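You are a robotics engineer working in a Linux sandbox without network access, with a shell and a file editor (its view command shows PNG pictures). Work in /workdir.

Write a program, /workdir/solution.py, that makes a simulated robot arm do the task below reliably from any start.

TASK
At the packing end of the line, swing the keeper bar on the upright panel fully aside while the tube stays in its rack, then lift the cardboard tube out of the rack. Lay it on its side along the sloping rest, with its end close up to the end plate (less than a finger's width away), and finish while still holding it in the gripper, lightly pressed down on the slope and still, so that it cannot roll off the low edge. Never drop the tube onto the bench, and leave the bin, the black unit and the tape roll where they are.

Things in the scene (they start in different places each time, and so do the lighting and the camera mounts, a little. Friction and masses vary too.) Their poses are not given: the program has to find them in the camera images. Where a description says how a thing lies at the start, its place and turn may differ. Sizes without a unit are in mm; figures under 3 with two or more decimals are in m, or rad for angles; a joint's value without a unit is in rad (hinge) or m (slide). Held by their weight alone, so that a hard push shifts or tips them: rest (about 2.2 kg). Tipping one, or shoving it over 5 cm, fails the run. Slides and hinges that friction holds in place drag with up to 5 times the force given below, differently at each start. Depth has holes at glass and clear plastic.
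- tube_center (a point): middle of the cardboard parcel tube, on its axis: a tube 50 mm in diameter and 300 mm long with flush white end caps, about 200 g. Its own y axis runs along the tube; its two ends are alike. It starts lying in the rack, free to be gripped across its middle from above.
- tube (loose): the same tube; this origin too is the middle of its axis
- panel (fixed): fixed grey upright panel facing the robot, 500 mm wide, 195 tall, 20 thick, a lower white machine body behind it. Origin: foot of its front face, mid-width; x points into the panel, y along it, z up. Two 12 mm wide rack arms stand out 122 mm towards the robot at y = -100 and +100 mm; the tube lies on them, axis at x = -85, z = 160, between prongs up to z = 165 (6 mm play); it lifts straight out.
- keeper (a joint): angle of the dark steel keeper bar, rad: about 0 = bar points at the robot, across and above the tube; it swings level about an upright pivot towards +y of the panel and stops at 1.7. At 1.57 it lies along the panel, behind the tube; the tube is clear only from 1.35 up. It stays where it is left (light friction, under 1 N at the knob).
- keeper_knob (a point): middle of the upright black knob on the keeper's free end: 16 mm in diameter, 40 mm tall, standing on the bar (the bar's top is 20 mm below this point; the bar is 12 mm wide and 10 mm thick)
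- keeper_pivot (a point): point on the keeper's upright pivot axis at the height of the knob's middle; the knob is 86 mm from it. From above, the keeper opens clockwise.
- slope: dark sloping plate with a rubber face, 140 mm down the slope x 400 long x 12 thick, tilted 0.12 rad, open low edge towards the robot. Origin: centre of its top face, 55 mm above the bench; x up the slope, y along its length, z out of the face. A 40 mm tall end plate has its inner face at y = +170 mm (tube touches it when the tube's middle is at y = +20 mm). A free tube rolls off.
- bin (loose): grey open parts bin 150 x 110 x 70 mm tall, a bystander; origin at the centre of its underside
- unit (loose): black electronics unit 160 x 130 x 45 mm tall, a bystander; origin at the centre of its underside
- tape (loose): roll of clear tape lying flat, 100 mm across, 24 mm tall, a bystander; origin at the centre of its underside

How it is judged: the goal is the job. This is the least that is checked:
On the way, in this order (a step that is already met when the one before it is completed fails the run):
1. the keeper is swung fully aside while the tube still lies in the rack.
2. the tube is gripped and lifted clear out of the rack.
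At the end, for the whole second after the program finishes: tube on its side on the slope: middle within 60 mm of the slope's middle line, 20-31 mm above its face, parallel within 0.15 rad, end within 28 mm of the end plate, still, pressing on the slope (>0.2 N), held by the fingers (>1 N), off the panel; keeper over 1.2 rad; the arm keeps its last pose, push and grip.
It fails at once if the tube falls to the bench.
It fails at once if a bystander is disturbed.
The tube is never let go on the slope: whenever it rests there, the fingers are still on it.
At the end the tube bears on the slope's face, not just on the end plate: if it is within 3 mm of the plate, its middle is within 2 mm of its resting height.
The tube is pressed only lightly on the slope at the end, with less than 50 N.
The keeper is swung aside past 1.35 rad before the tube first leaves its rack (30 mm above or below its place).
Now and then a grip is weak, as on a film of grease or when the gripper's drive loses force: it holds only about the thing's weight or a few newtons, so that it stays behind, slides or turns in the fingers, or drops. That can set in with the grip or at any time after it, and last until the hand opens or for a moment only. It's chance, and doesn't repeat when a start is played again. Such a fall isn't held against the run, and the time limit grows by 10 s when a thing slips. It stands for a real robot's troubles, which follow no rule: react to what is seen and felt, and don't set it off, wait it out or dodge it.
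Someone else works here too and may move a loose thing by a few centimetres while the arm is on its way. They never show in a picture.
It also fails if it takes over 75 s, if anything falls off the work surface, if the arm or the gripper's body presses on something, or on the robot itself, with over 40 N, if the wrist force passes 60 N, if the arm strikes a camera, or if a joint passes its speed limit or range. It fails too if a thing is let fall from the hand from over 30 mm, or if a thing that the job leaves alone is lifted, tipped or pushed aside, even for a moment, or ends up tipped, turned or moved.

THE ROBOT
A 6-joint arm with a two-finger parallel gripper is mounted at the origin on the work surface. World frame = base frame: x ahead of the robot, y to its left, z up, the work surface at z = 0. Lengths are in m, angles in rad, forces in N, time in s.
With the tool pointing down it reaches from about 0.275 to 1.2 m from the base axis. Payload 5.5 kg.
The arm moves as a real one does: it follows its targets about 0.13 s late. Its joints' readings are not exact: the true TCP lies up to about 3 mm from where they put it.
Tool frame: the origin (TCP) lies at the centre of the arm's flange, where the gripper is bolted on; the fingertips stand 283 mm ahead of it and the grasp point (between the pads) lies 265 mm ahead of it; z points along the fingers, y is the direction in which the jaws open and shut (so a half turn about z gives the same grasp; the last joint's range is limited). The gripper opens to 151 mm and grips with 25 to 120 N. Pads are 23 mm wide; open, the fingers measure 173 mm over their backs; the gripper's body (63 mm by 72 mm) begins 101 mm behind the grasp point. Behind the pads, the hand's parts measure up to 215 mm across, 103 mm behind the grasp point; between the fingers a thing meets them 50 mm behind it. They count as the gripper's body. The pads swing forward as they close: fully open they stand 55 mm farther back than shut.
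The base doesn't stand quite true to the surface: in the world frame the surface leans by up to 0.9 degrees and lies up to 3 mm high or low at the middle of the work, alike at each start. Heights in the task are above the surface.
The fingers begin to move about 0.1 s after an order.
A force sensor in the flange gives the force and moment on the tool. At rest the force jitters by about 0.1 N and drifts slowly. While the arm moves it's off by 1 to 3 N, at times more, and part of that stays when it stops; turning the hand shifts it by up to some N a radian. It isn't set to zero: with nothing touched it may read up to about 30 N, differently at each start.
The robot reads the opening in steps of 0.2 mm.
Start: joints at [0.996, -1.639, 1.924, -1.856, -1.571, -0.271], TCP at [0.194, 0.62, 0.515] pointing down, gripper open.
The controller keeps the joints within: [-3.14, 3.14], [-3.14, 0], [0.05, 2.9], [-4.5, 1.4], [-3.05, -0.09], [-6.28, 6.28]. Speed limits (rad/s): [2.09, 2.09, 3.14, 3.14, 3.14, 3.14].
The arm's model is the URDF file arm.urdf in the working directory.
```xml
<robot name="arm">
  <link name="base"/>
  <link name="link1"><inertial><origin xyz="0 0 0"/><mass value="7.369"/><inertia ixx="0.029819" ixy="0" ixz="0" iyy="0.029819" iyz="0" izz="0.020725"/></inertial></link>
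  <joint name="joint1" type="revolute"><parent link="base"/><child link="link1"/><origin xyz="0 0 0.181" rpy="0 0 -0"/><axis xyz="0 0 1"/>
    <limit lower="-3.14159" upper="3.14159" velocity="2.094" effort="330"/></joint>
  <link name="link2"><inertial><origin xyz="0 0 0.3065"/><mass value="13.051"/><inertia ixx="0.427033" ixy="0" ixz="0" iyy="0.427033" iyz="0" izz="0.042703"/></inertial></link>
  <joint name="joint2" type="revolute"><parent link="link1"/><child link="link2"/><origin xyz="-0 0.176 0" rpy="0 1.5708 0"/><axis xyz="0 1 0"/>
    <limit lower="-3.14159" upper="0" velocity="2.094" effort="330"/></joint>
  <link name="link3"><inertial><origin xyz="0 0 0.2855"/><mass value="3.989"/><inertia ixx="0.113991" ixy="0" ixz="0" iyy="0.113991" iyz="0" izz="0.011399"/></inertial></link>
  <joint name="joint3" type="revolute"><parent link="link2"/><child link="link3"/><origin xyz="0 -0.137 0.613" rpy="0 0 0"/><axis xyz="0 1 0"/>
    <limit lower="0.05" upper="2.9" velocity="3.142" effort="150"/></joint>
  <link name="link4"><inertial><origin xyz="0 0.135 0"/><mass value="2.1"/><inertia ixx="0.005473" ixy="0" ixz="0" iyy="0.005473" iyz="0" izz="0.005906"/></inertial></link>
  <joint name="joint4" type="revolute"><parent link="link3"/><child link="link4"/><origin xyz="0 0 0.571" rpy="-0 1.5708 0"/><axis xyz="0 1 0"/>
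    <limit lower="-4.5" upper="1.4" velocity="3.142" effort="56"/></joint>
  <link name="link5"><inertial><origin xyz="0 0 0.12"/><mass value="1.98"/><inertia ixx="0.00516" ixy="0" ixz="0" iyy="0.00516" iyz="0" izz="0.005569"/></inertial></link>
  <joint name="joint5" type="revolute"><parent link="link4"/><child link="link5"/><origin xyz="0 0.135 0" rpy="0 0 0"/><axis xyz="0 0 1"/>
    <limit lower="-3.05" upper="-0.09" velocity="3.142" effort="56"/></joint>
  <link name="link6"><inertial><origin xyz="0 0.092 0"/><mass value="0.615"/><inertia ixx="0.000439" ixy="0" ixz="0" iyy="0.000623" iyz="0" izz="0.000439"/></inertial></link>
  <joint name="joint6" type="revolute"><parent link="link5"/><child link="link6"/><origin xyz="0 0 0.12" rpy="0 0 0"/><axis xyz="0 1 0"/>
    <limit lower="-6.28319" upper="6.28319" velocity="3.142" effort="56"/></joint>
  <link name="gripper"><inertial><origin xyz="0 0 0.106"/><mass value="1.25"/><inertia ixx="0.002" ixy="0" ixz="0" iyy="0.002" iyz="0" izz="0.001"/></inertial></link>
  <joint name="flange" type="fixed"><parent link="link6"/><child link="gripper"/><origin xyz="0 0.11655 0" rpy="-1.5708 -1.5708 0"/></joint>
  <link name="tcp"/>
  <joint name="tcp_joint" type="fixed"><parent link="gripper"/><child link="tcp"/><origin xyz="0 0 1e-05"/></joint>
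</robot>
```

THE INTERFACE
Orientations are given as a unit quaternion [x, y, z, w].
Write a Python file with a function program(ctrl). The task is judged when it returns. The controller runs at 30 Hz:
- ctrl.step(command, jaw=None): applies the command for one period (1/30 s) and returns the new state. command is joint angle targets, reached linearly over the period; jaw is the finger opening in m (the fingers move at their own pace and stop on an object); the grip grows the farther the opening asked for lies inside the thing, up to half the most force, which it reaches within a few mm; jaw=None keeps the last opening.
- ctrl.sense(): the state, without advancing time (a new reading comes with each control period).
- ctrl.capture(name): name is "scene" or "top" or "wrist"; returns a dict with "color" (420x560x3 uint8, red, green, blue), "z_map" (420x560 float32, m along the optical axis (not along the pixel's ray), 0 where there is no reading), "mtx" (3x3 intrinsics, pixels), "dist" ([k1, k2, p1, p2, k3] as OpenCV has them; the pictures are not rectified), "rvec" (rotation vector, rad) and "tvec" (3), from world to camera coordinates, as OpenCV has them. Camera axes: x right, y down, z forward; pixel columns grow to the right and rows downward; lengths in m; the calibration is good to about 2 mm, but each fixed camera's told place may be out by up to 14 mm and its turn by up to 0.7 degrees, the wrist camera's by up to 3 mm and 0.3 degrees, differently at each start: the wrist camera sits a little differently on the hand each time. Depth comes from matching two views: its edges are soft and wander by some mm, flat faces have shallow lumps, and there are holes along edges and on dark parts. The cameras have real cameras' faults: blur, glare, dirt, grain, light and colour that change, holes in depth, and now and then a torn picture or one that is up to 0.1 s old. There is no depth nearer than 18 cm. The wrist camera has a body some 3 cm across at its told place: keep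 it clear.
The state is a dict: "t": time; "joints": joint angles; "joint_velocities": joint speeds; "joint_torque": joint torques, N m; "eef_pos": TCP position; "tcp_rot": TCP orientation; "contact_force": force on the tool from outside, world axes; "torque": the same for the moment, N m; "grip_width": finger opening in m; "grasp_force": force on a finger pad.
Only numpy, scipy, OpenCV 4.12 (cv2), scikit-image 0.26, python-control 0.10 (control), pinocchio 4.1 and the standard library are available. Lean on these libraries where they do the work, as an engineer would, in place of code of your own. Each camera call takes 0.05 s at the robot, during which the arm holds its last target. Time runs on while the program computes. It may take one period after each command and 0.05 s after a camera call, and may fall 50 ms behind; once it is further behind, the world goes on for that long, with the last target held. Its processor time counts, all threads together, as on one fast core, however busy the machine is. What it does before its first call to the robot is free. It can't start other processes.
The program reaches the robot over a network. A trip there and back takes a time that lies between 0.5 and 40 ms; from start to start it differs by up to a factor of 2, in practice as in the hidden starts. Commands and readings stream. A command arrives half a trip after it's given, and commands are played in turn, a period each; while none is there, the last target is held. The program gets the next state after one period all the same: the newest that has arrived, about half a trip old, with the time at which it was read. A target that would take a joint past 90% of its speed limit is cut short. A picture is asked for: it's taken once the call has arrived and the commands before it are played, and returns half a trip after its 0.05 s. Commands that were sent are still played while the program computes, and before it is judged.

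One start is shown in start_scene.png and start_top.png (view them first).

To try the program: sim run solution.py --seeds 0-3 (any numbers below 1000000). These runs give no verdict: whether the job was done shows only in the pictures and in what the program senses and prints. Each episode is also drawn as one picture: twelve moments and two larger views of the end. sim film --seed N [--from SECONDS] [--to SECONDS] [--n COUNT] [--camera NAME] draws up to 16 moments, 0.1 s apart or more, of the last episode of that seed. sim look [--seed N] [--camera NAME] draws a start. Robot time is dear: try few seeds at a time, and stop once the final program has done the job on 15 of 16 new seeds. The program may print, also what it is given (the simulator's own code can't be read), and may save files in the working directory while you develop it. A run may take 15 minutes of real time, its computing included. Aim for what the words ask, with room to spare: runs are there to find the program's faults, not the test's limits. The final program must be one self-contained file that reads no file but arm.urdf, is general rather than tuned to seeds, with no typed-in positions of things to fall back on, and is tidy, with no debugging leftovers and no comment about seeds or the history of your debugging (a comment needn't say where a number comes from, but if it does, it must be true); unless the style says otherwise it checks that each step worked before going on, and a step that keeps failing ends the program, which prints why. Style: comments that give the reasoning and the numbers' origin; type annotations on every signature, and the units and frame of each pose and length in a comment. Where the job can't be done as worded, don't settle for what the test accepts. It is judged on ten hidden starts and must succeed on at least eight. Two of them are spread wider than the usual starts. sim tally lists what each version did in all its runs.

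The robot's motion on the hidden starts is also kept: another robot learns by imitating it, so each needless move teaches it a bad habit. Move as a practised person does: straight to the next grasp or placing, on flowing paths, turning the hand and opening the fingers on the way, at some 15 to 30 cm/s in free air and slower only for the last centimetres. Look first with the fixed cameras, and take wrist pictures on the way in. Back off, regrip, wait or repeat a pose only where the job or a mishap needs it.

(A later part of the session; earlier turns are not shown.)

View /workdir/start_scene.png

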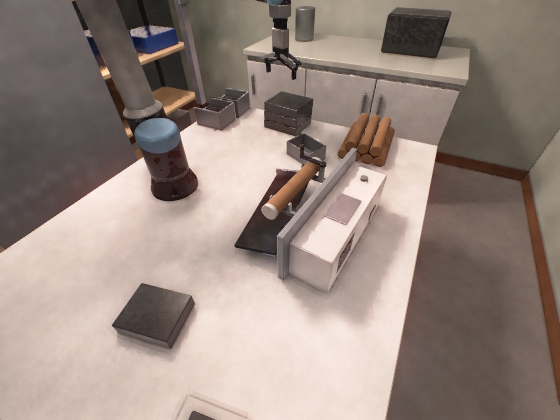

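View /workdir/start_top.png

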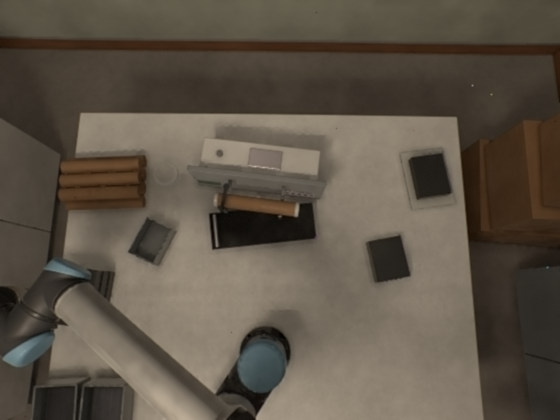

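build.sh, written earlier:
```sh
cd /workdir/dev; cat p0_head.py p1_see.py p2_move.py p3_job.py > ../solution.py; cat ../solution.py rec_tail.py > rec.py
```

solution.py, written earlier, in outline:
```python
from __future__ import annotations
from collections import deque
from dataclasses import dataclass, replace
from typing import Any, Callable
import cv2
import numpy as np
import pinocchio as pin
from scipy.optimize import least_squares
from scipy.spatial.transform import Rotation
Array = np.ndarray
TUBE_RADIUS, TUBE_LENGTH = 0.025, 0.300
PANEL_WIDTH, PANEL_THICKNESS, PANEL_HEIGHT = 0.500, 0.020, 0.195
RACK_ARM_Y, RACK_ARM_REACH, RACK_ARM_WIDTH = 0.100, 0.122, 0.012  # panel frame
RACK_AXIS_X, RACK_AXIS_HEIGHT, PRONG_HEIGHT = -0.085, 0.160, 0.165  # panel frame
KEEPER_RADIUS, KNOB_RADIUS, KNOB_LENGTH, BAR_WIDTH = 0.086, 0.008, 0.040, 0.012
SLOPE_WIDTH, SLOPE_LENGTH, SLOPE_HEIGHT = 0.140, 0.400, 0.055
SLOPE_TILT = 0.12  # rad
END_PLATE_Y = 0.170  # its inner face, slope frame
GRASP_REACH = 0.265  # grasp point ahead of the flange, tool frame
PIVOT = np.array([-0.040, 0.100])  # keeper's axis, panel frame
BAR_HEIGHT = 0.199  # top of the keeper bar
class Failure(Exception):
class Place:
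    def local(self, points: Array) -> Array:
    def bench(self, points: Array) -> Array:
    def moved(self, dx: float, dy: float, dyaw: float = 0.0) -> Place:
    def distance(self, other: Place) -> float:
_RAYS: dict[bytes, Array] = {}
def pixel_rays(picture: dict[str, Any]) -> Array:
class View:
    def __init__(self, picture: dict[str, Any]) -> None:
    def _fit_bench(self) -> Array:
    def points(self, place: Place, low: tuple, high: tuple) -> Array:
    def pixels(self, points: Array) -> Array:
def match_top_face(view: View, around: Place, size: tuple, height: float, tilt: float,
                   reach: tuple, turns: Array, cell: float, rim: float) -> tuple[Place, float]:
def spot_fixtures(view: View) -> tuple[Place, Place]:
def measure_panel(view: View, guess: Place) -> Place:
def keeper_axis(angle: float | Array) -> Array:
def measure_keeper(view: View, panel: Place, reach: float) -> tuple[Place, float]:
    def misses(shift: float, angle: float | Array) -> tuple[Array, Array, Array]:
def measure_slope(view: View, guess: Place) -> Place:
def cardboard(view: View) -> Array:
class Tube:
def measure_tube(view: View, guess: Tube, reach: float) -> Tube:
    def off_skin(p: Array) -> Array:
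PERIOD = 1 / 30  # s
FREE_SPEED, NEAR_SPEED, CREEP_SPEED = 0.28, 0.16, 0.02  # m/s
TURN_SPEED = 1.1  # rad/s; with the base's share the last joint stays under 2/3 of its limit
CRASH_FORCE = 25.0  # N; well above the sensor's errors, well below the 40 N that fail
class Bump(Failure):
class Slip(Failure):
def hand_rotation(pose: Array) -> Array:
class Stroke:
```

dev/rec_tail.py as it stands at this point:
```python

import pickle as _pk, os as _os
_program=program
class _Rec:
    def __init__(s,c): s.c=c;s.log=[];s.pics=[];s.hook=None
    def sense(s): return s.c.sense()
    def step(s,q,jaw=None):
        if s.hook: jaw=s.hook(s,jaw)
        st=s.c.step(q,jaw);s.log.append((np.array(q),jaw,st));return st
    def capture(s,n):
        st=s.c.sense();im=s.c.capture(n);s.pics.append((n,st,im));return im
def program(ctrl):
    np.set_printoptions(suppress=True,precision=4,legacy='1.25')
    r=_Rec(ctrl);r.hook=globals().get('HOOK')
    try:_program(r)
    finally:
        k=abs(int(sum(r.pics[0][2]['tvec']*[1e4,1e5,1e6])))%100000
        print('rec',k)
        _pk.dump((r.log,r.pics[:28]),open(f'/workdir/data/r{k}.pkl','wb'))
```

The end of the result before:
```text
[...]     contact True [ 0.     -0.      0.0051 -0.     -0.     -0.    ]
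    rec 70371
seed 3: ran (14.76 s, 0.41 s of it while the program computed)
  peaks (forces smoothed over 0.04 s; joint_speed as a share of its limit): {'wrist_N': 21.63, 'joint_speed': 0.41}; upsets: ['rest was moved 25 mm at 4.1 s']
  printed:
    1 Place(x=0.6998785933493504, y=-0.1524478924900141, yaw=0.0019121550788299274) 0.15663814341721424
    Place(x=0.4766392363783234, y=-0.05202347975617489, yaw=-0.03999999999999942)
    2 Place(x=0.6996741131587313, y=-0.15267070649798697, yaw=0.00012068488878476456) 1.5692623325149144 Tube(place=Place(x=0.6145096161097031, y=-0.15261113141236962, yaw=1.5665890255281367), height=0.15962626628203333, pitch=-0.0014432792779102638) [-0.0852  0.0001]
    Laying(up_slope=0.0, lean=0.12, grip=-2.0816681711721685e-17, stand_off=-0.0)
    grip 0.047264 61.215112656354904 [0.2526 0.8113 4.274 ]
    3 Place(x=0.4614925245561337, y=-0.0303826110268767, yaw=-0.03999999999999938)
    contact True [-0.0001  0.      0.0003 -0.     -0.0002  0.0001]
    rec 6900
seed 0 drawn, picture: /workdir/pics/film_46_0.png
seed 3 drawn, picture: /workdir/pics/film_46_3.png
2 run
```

```bash
cd /workdir/dev; cat > show.py <<'E'
import sys,os;os.chdir('/workdir');sys.path.insert(0,'/workdir')
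from solution import *
import pickle
import matplotlib; matplotlib.use('Agg'); import matplotlib.pyplot as plt
log,pics=pickle.load(open(f'data/r{sys.argv[1]}.pkl','rb'))
M=pin.buildModelFromUrdf('arm.urdf');D=M.createData();F=M.getFrameId('tcp')
t=np.array([s['t'] for _,_,s in log]);R=Rotation.from_quat([s['tcp_rot'] for _,_,s in log])
P=np.array([s['eef_pos'] for _,_,s in log])+R.apply([0,0,.265])
C=[]
for q,_,_ in log: pin.framesForwardKinematics(M,D,q);C.append(D.oMf[F].act(np.array([0,0,.265])))
C=np.array(C)
f=R.inv().apply([s['contact_force'] for _,_,s in log]);f-=f[0];m=R.inv().apply([s['torque'] for _,_,s in log]);m-=m[0]
fig,ax=plt.subplots(6,1,figsize=(18,14),sharex=True)
ax[0].plot(t,P);ax[0].plot(t,C,':');ax[1].plot(t[1:],np.linalg.norm(np.diff(P,axis=0),axis=1)/np.diff(t));ax[2].plot(t,f);ax[3].plot(t,m)
ax[4].plot(t,[s['grip_width'] for _,_,s in log]);ax[5].plot(t,[s['grasp_force'] for _,_,s in log])
for a in ax:
    a.grid()
    for n,s,_ in pics:a.axvline(s['t'],c='k',lw=.5)
plt.tight_layout();plt.savefig('v.png',dpi=80)
ims=[cv2.putText(im['color'][...,::-1].copy(),f"{i} {n} {s['t']:.1f}",(5,20),0,.6,(0,255,255)) for i,(n,s,im) in enumerate(pics)][:16]
while len(ims)%3:ims.append(ims[0]*0)
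cv2.imwrite('w.png',np.vstack([np.hstack(ims[i:i+3]) for i in range(0,len(ims),3)]))
if len(sys.argv)>2:
    for i in np.where((t>float(sys.argv[2]))&(t<float(sys.argv[3])))[0]:print(round(t[i],2),(P[i]*1e3).round(2),round(C[i,2]*1e3,2),f[i].round(1),m[i].round(2),round(log[i][2]['grip_width'],4),round(log[i][2]['grasp_force'],1))
E
python3 show.py 70371 11.0 13.2
```

View /workdir/v.png

View /workdir/w.png

```text
11.01 [446.28  18.04  97.91] 91.35 [-0.6 -3.3  3. ] [ 0.58 -0.02 -0.02] 0.047 63.5
11.04 [446.24  18.1   95.5 ] 90.62 [-0.8 -3.1  2.4] [ 0.59 -0.01 -0.01] 0.047 63.5
11.08 [446.23  18.08  93.63] 89.96 [-0.2 -3.8  3.2] [ 0.59 -0.01 -0.02] 0.047 63.5
11.11 [446.21  18.08  92.23] 89.29 [-1.  -3.8  2.6] [ 0.59 -0.02 -0.03] 0.047 63.5
11.14 [446.31  18.08  91.22] 88.63 [-0.5 -4.3  1.6] [ 0.58 -0.03 -0.02] 0.047 63.5
11.18 [446.33  18.05  90.32] 87.96 [-0.3 -4.2  2.2] [ 0.57 -0.02 -0.03] 0.047 63.5
11.21 [446.35  18.04  89.51] 87.29 [ 0.1 -3.7  2.2] [ 0.55 -0.   -0.02] 0.047 63.5
11.24 [446.45  17.99  88.89] 86.63 [-0.2 -3.6  2. ] [ 0.58 -0.02 -0.02] 0.047 63.5
11.28 [446.46  17.98  88.16] 85.96 [-0.4 -4.2  1.6] [ 0.58 -0.01 -0.01] 0.047 63.5
11.31 [446.44  18.01  87.47] 85.29 [-0.7 -3.8  1.7] [ 0.57 -0.03 -0.02] 0.047 63.5
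11.34 [446.46  17.99  86.81] 84.63 [-0.1 -3.8  2. ] [ 0.57 -0.01 -0.02] 0.047 63.5
11.38 [446.49  17.96  86.18] 83.96 [-0.8 -3.8  1.8] [ 0.59 -0.01 -0.02] 0.047 63.5
11.41 [446.49  17.97  85.52] 83.29 [-1.2 -3.2  1.6] [ 0.51 -0.08  0.  ] 0.047 63.5
11.44 [446.66  17.87  85.08] 82.63 [  4.5 -12.9 -28.1] [4.36 1.94 0.04] 0.047 66.6
11.48 [447.1   17.73  84.94] 85.28 [  4.4 -10.7 -30.2] [3.59 1.89 0.09] 0.047 66.8
11.51 [447.49  17.59  85.01] 85.5 [  3.2  -7.7 -23.2] [2.49 1.47 0.06] 0.047 66.2
11.54 [447.44  17.62  85.21] 85.65 [-0.3 -1.8 -4.7] [-0.11  0.12  0.02] 0.047 64.3
11.58 [447.21  17.66  85.3 ] 85.63 [-0.5 -2.8  0.7] [ 0.33 -0.04  0.02] 0.047 64.0
11.61 [446.87  17.81  85.31] 85.55 [-0.4 -3.6  1.3] [0.49 0.03 0.02] 0.047 64.0
11.64 [446.7   17.84  85.36] 85.47 [-0.4 -3.4  0.8] [0.5  0.02 0.03] 0.047 63.9
11.68 [446.66  17.89  85.4 ] 85.39 [-0.7 -3.3  1.2] [0.49 0.01 0.  ] 0.047 63.9
11.71 [446.63  17.89  85.4 ] 85.31 [-0.3 -3.1  1.1] [0.47 0.01 0.01] 0.047 63.9
11.74 [446.59  17.9   85.36] 85.22 [-0.6 -3.   1.3] [ 0.46 -0.01  0.01] 0.047 63.9
11.78 [446.58  17.92  85.3 ] 85.14 [-0.5 -2.8  1.1] [ 0.45 -0.04  0.02] 0.047 63.9
11.81 [446.59  17.91  85.24] 85.06 [-0.2 -3.5 -0.8] [0.66 0.07 0.01] 0.047 63.9
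11.84 [446.6  17.9  85.2] 84.99 [ 0.4 -5.1 -3.9] [1.3  0.39 0.03] 0.047 64.0
11.88 [446.64  17.88  85.2 ] 84.96 [ 1.1 -6.3 -6.4] [1.79 0.62 0.03] 0.047 64.2
11.91 [446.62  17.86  85.15] 84.95 [ 1.7 -7.2 -8.9] [2.22 0.82 0.05] 0.047 64.4
11.94 [446.63  17.9   85.12] 84.96 [  2.4  -7.9 -10.2] [2.53 0.97 0.06] 0.047 64.6
11.98 [446.68  17.86  85.17] 84.99 [  2.1  -8.3 -10.8] [2.7  1.04 0.06] 0.047 64.6
12.01 [446.66  17.86  85.15] 85.02 [  2.1  -8.4 -10.8] [2.75 1.06 0.05] 0.047 64.7
12.04 [446.63  17.89  85.13] 85.05 [  2.2  -8.3 -10.6] [2.69 1.01 0.06] 0.047 64.7
12.08 [446.65  17.87  85.16] 85.07 [ 2.3 -7.9 -9.8] [2.57 0.97 0.07] 0.047 64.7
12.11 [446.69  17.88  85.21] 85.09 [ 1.8 -7.5 -8.9] [2.41 0.88 0.07] 0.047 64.7
12.14 [446.69  17.84  85.23] 85.11 [ 1.7 -7.2 -7.9] [2.25 0.8  0.06] 0.047 64.7
12.18 [446.61  17.88  85.17] 85.11 [ 1.3 -6.8 -7.3] [2.12 0.73 0.06] 0.047 64.7
12.21 [446.64  17.87  85.2 ] 85.11 [ 1.4 -6.8 -7.1] [2.   0.69 0.04] 0.047 64.7
12.24 [446.68  17.85  85.23] 85.1 [ 1.4 -6.5 -6.4] [1.95 0.67 0.04] 0.047 64.7
12.28 [446.65  17.86  85.21] 85.09 [ 1.1 -6.4 -6.5] [1.94 0.65 0.05] 0.047 64.7
12.31 [446.65  17.87  85.22] 85.08 [ 1.4 -6.6 -6.8] [1.95 0.67 0.05] 0.047 64.7
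12.34 [446.64  17.86  85.2 ] 85.07 [ 1.3 -6.5 -6.8] [1.99 0.69 0.04] 0.047 64.7
12.38 [446.62  17.86  85.19] 85.06 [ 1.6 -6.8 -6.9] [2.03 0.71 0.05] 0.047 64.7
12.41 [446.62  17.9   85.16] 85.06 [ 1.6 -7.  -7.4] [2.08 0.73 0.04] 0.047 64.7
12.44 [446.65  17.9   85.19] 85.05 [ 1.9 -7.  -7.7] [2.13 0.75 0.05] 0.047 64.7
12.48 [446.62  17.89  85.17] 85.06 [ 1.8 -7.1 -8.2] [2.17 0.78 0.06] 0.047 64.7
12.51 [446.64  17.88  85.15] 85.06 [ 1.8 -7.  -8. ] [2.2  0.78 0.05] 0.047 64.7
12.54 [446.64  17.9   85.16] 85.06 [ 1.6 -7.1 -8. ] [2.19 0.8  0.06] 0.047 64.7
12.58 [446.7   17.86  85.24] 85.07 [ 1.6 -7.  -8.2] [2.19 0.78 0.06] 0.047 64.7
12.61 [446.66  17.89  85.2 ] 85.07 [ 1.6 -7.  -7.9] [2.17 0.76 0.05] 0.047 64.7
12.64 [446.67  17.87  85.21] 85.08 [ 1.6 -6.9 -7.9] [2.14 0.77 0.05] 0.047 64.7
12.68 [446.71  17.85  85.25] 85.08 [ 1.6 -6.9 -7.6] [2.13 0.75 0.05] 0.047 64.7
12.71 [446.64  17.86  85.18] 85.08 [ 1.6 -6.7 -7.6] [2.12 0.74 0.06] 0.047 64.7
12.74 [446.63  17.88  85.17] 85.08 [ 1.5 -6.7 -7.5] [2.09 0.72 0.05] 0.047 64.7
12.78 [446.66  17.89  85.2 ] 85.08 [ 1.6 -6.9 -7.4] [2.09 0.75 0.05] 0.047 64.7
12.87 [446.67  17.87  85.22] 85.08 [ 1.5 -6.8 -7.4] [2.09 0.73 0.05] 0.047 64.7
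```

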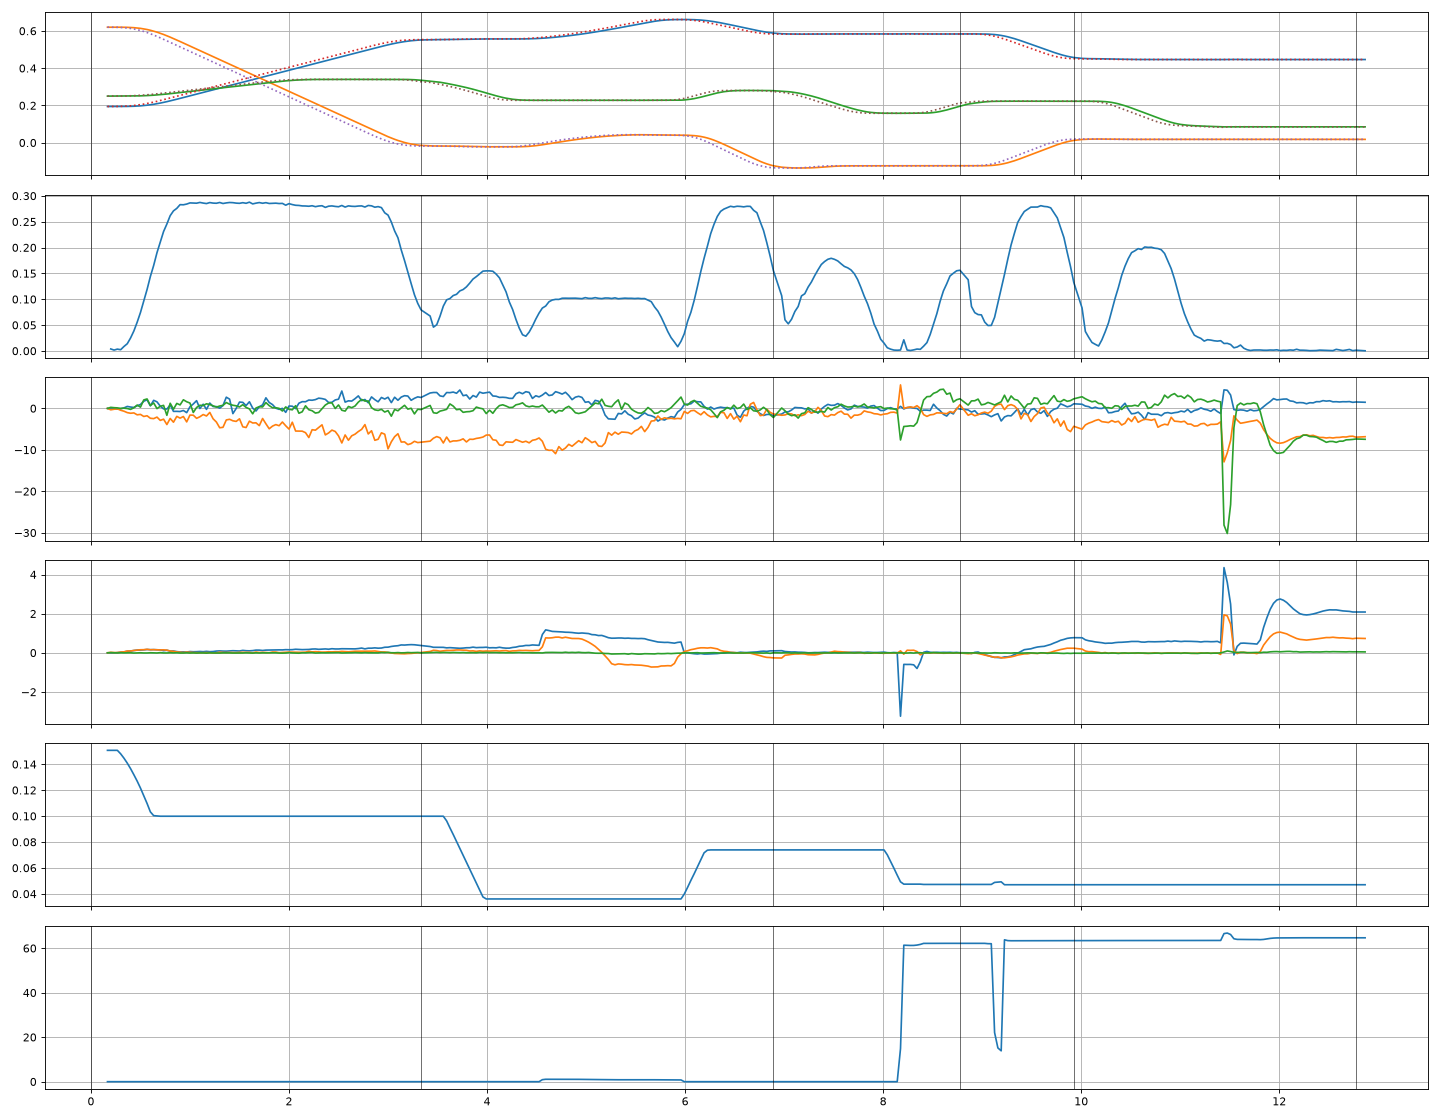

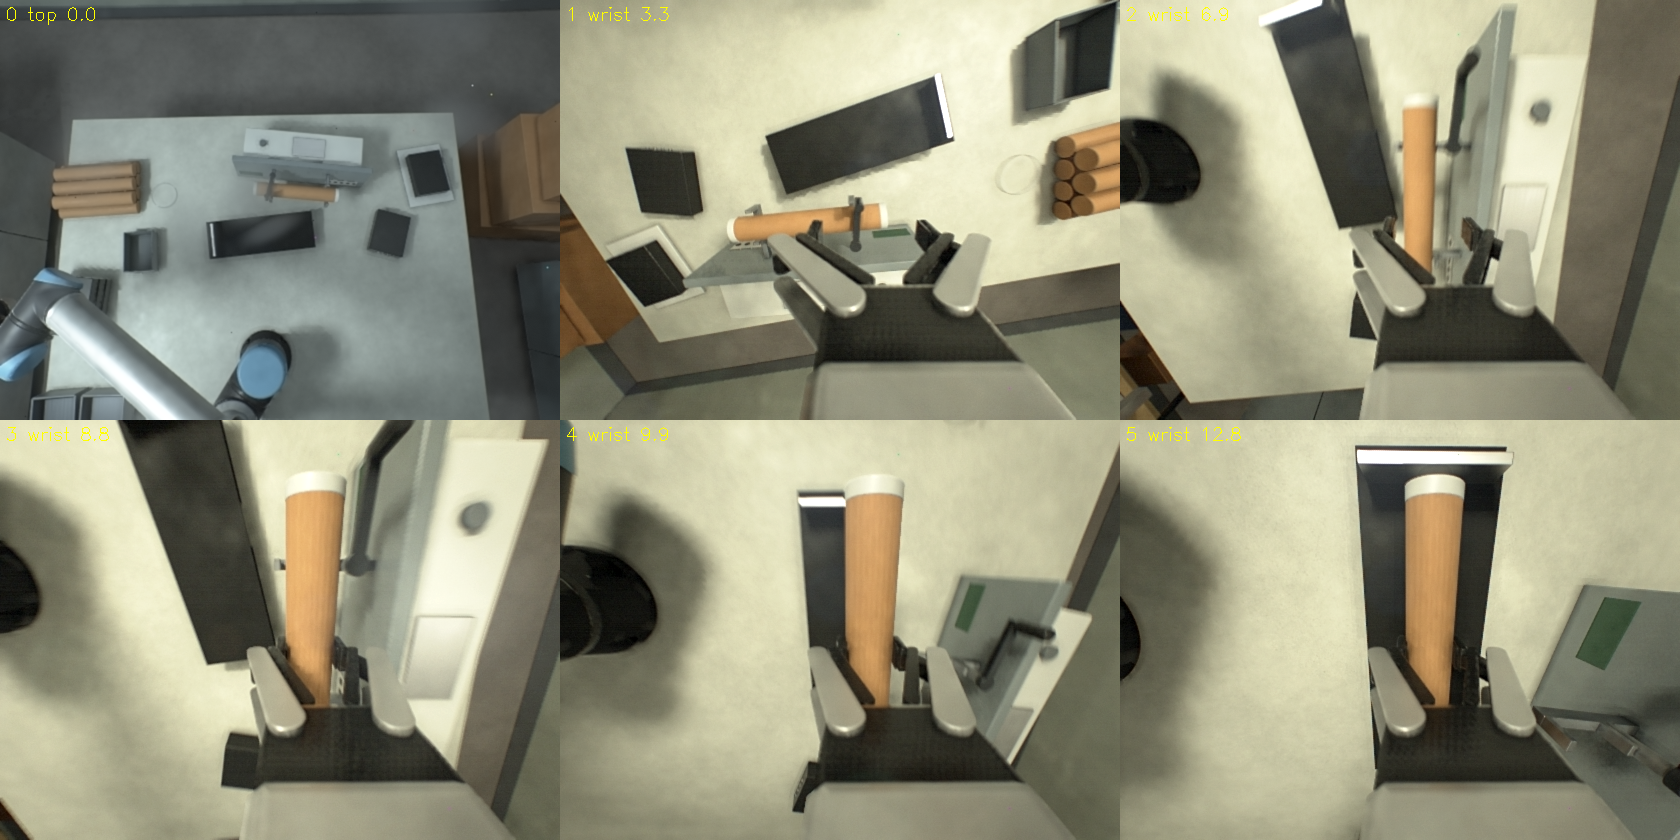

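```bash
cd /workdir/dev; cat >> p1_see.py <<'E'
@dataclass(frozen=True)
class Hold:
    """How the tube sits in the hand, in the tool frame."""

    reach: float  # of its axis ahead of the flange, between the pads, m
    end: float  # from there along the tube to its end on the camera's side, m
    pitch: float  # rise of that end towards the flange, rad


def measure_hold(view: View, mount: tuple[Array, Array]) -> Hold:
    """Fit the held tube to its outline, and to its depth where that is not too near.

    mount is the wrist camera's rotation and position (m) in the tool frame.
    """
    rotation, eye = mount
    brown = cardboard(view)
    # The tube runs up the picture from the pads; the row that shows them is its foot.
    foot = rotation.T @ (np.array([0.020, 0.0, GRASP_REACH - TUBE_RADIUS]) - eye)
    column, row = (view.picture["mtx"] @ foot / foot[2])[:2].astype(int)
    _, labels = cv2.connectedComponents(brown[:row].astype(np.uint8))
    labels[labels != labels[row - 3, column]] = 0
    widths = np.count_nonzero(labels, axis=1)
    rows = np.flatnonzero(widths > 25)
    if len(rows) < 50:
        raise Slip("the tube is not seen in the hand")
    left = (labels > 0).argmax(axis=1)
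    sides = rows[15:-15:3]  # clear of the cap's curve and of the fingers
    rays = np.vstack([view.rays[sides, left[sides]], view.rays[sides, left[sides] + widths[sides]]])
    rays = rays @ rotation.T
    depth = view.picture["z_map"]
    between = np.zeros_like(brown)
    between[row - 40 : row + 50, column - 16 : column + 12] = True
    between &= brown & (depth > 0) & (depth < 0.25)
    skin = (view.rays[between] * depth[between, None])[::8] @ rotation.T + eye

    def off_skin(p: Array) -> Array:
        """Misses (m) for an axis through (0, p0, p1), pitched by p2."""
        centre, axis = np.array([0.0, p[0], p[1]]), np.array([np.cos(p[2]), 0.0, -np.sin(p[2])])
        normals = np.cross(rays, axis)
        grazing = np.abs(normals @ (eye - centre)) / np.linalg.norm(normals, axis=1)
        return np.r_[grazing, np.linalg.norm(np.cross(skin - centre, axis), axis=1)] - TUBE_RADIUS

    fit = least_squares(off_skin, [0.0, GRASP_REACH, 0.0], loss="soft_l1", f_scale=0.0005,
                        x_scale=(0.01, 0.01, 0.1), max_nfev=12)
    _, reach, pitch = fit.x
    # The brown ends at the cap; that pixel's ray meets the tube's crest.
    axis, up = np.array([np.cos(pitch), 0.0, -np.sin(pitch)]), np.array([-np.sin(pitch), 0.0, -np.cos(pitch)])
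    ray = rotation @ view.rays[rows[0], left[rows[0]] + widths[rows[0]] // 2]
    start = eye - (0.0, 0.0, reach)
    cap = start + ray * (TUBE_RADIUS - start @ up) / (ray @ up)
    print(len(skin), fit.x, np.median(np.abs(fit.fun)), rows[0])
    return Hold(reach, cap @ axis + CAP_LENGTH, pitch)


E
sed -i 's/^BAR_HEIGHT = .*/&\nCAP_LENGTH = 0.012  # white at each end of the tube/' p0_head.py; sh build.sh
cat > t4.py <<'E'
import sys,os;os.chdir('/workdir');sys.path.insert(0,'/workdir')
from solution import *
import pickle,time
np.set_printoptions(suppress=True,precision=4,legacy='1.25')
for k in sys.argv[1:]:
  log,pics=pickle.load(open(f'data/r{k}.pkl','rb'))
  n,s,im=pics[-1];v=View(im);Rt=Rotation.from_quat(s['tcp_rot']).as_matrix();mount=(Rt.T@v.rotation.T,Rt.T@(v.eye-s['eef_pos']))
  for n,s,im in pics[3:]:
    v=View(im);t=time.process_time();print(measure_hold(v,mount),time.process_time()-t)
  cv2.imwrite('w.png',np.hstack([im['color'][...,::-1],cv2.applyColorMap(np.clip((im['z_map']-.15)*1500,0,255).astype('u1'),cv2.COLORMAP_TURBO),cv2.cvtColor(cardboard(v).astype('u1')*255,8)]))
  for _,_,s in log:
    if 8.9<s['t']<9.4 and k=='70371':print(round(s['t'],2),s['grip_width'],s['grasp_force'])
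E
python3 t4.py 70371 6900
```

View /workdir/w.png

```text
262 [ 0.0003  0.2634 -0.007 ] 0.0006446329623713987 74
Hold(reach=0.26340904829363904, end=0.1468112223917314, pitch=-0.007002650114230075) 0.018622549000000044
300 [ 0.0003  0.268  -0.0031] 0.0004854247596248872 79
Hold(reach=0.26798102542757074, end=0.14477640139518172, pitch=-0.0031119297687972535) 0.014449004000000043
300 [0.0005 0.268  0.0025] 0.0005364199039960098 78
Hold(reach=0.26798110790351076, end=0.14537568865721173, pitch=0.0024718555644647677) 0.015189963999999945
8.93 0.047264 62.20724701881409
8.96 0.047264 62.205308228731155
8.99 0.047264 62.20368057489395
9.03 0.047264 62.202501744031906
9.06 0.047264 62.061488181352615
9.09 0.047264 62.04226836562157
9.12 0.048832 22.088203132152557
9.16 0.049056 15.176173746585846
9.19 0.04928 13.874352872371674
9.22 0.04704 63.80507290363312
9.26 0.04704 63.43291774392128
9.29 0.04704 63.372936844825745
9.32 0.04704 63.37204232811928
9.36 0.04704 63.371673971414566
9.39 0.04704 63.37214112281799
263 [-0.0003  0.2637 -0.0049] 0.0005952427119939908 73
Hold(reach=0.26368387858725956, end=0.14755992766623222, pitch=-0.004941196840000294) 0.01754579699999992
265 [-0.0013  0.2637 -0.0046] 0.0004477371705658324 73
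Hold(reach=0.2637303220180905, end=0.14756890233831044, pitch=-0.00462603925935699) 0.01695200200000002
262 [-0.0001  0.2637  0.0075] 0.0005251126923528776 73
Hold(reach=0.2636974411099118, end=0.14736709864758019, pitch=0.007489584780119342) 0.014823295000000014
```

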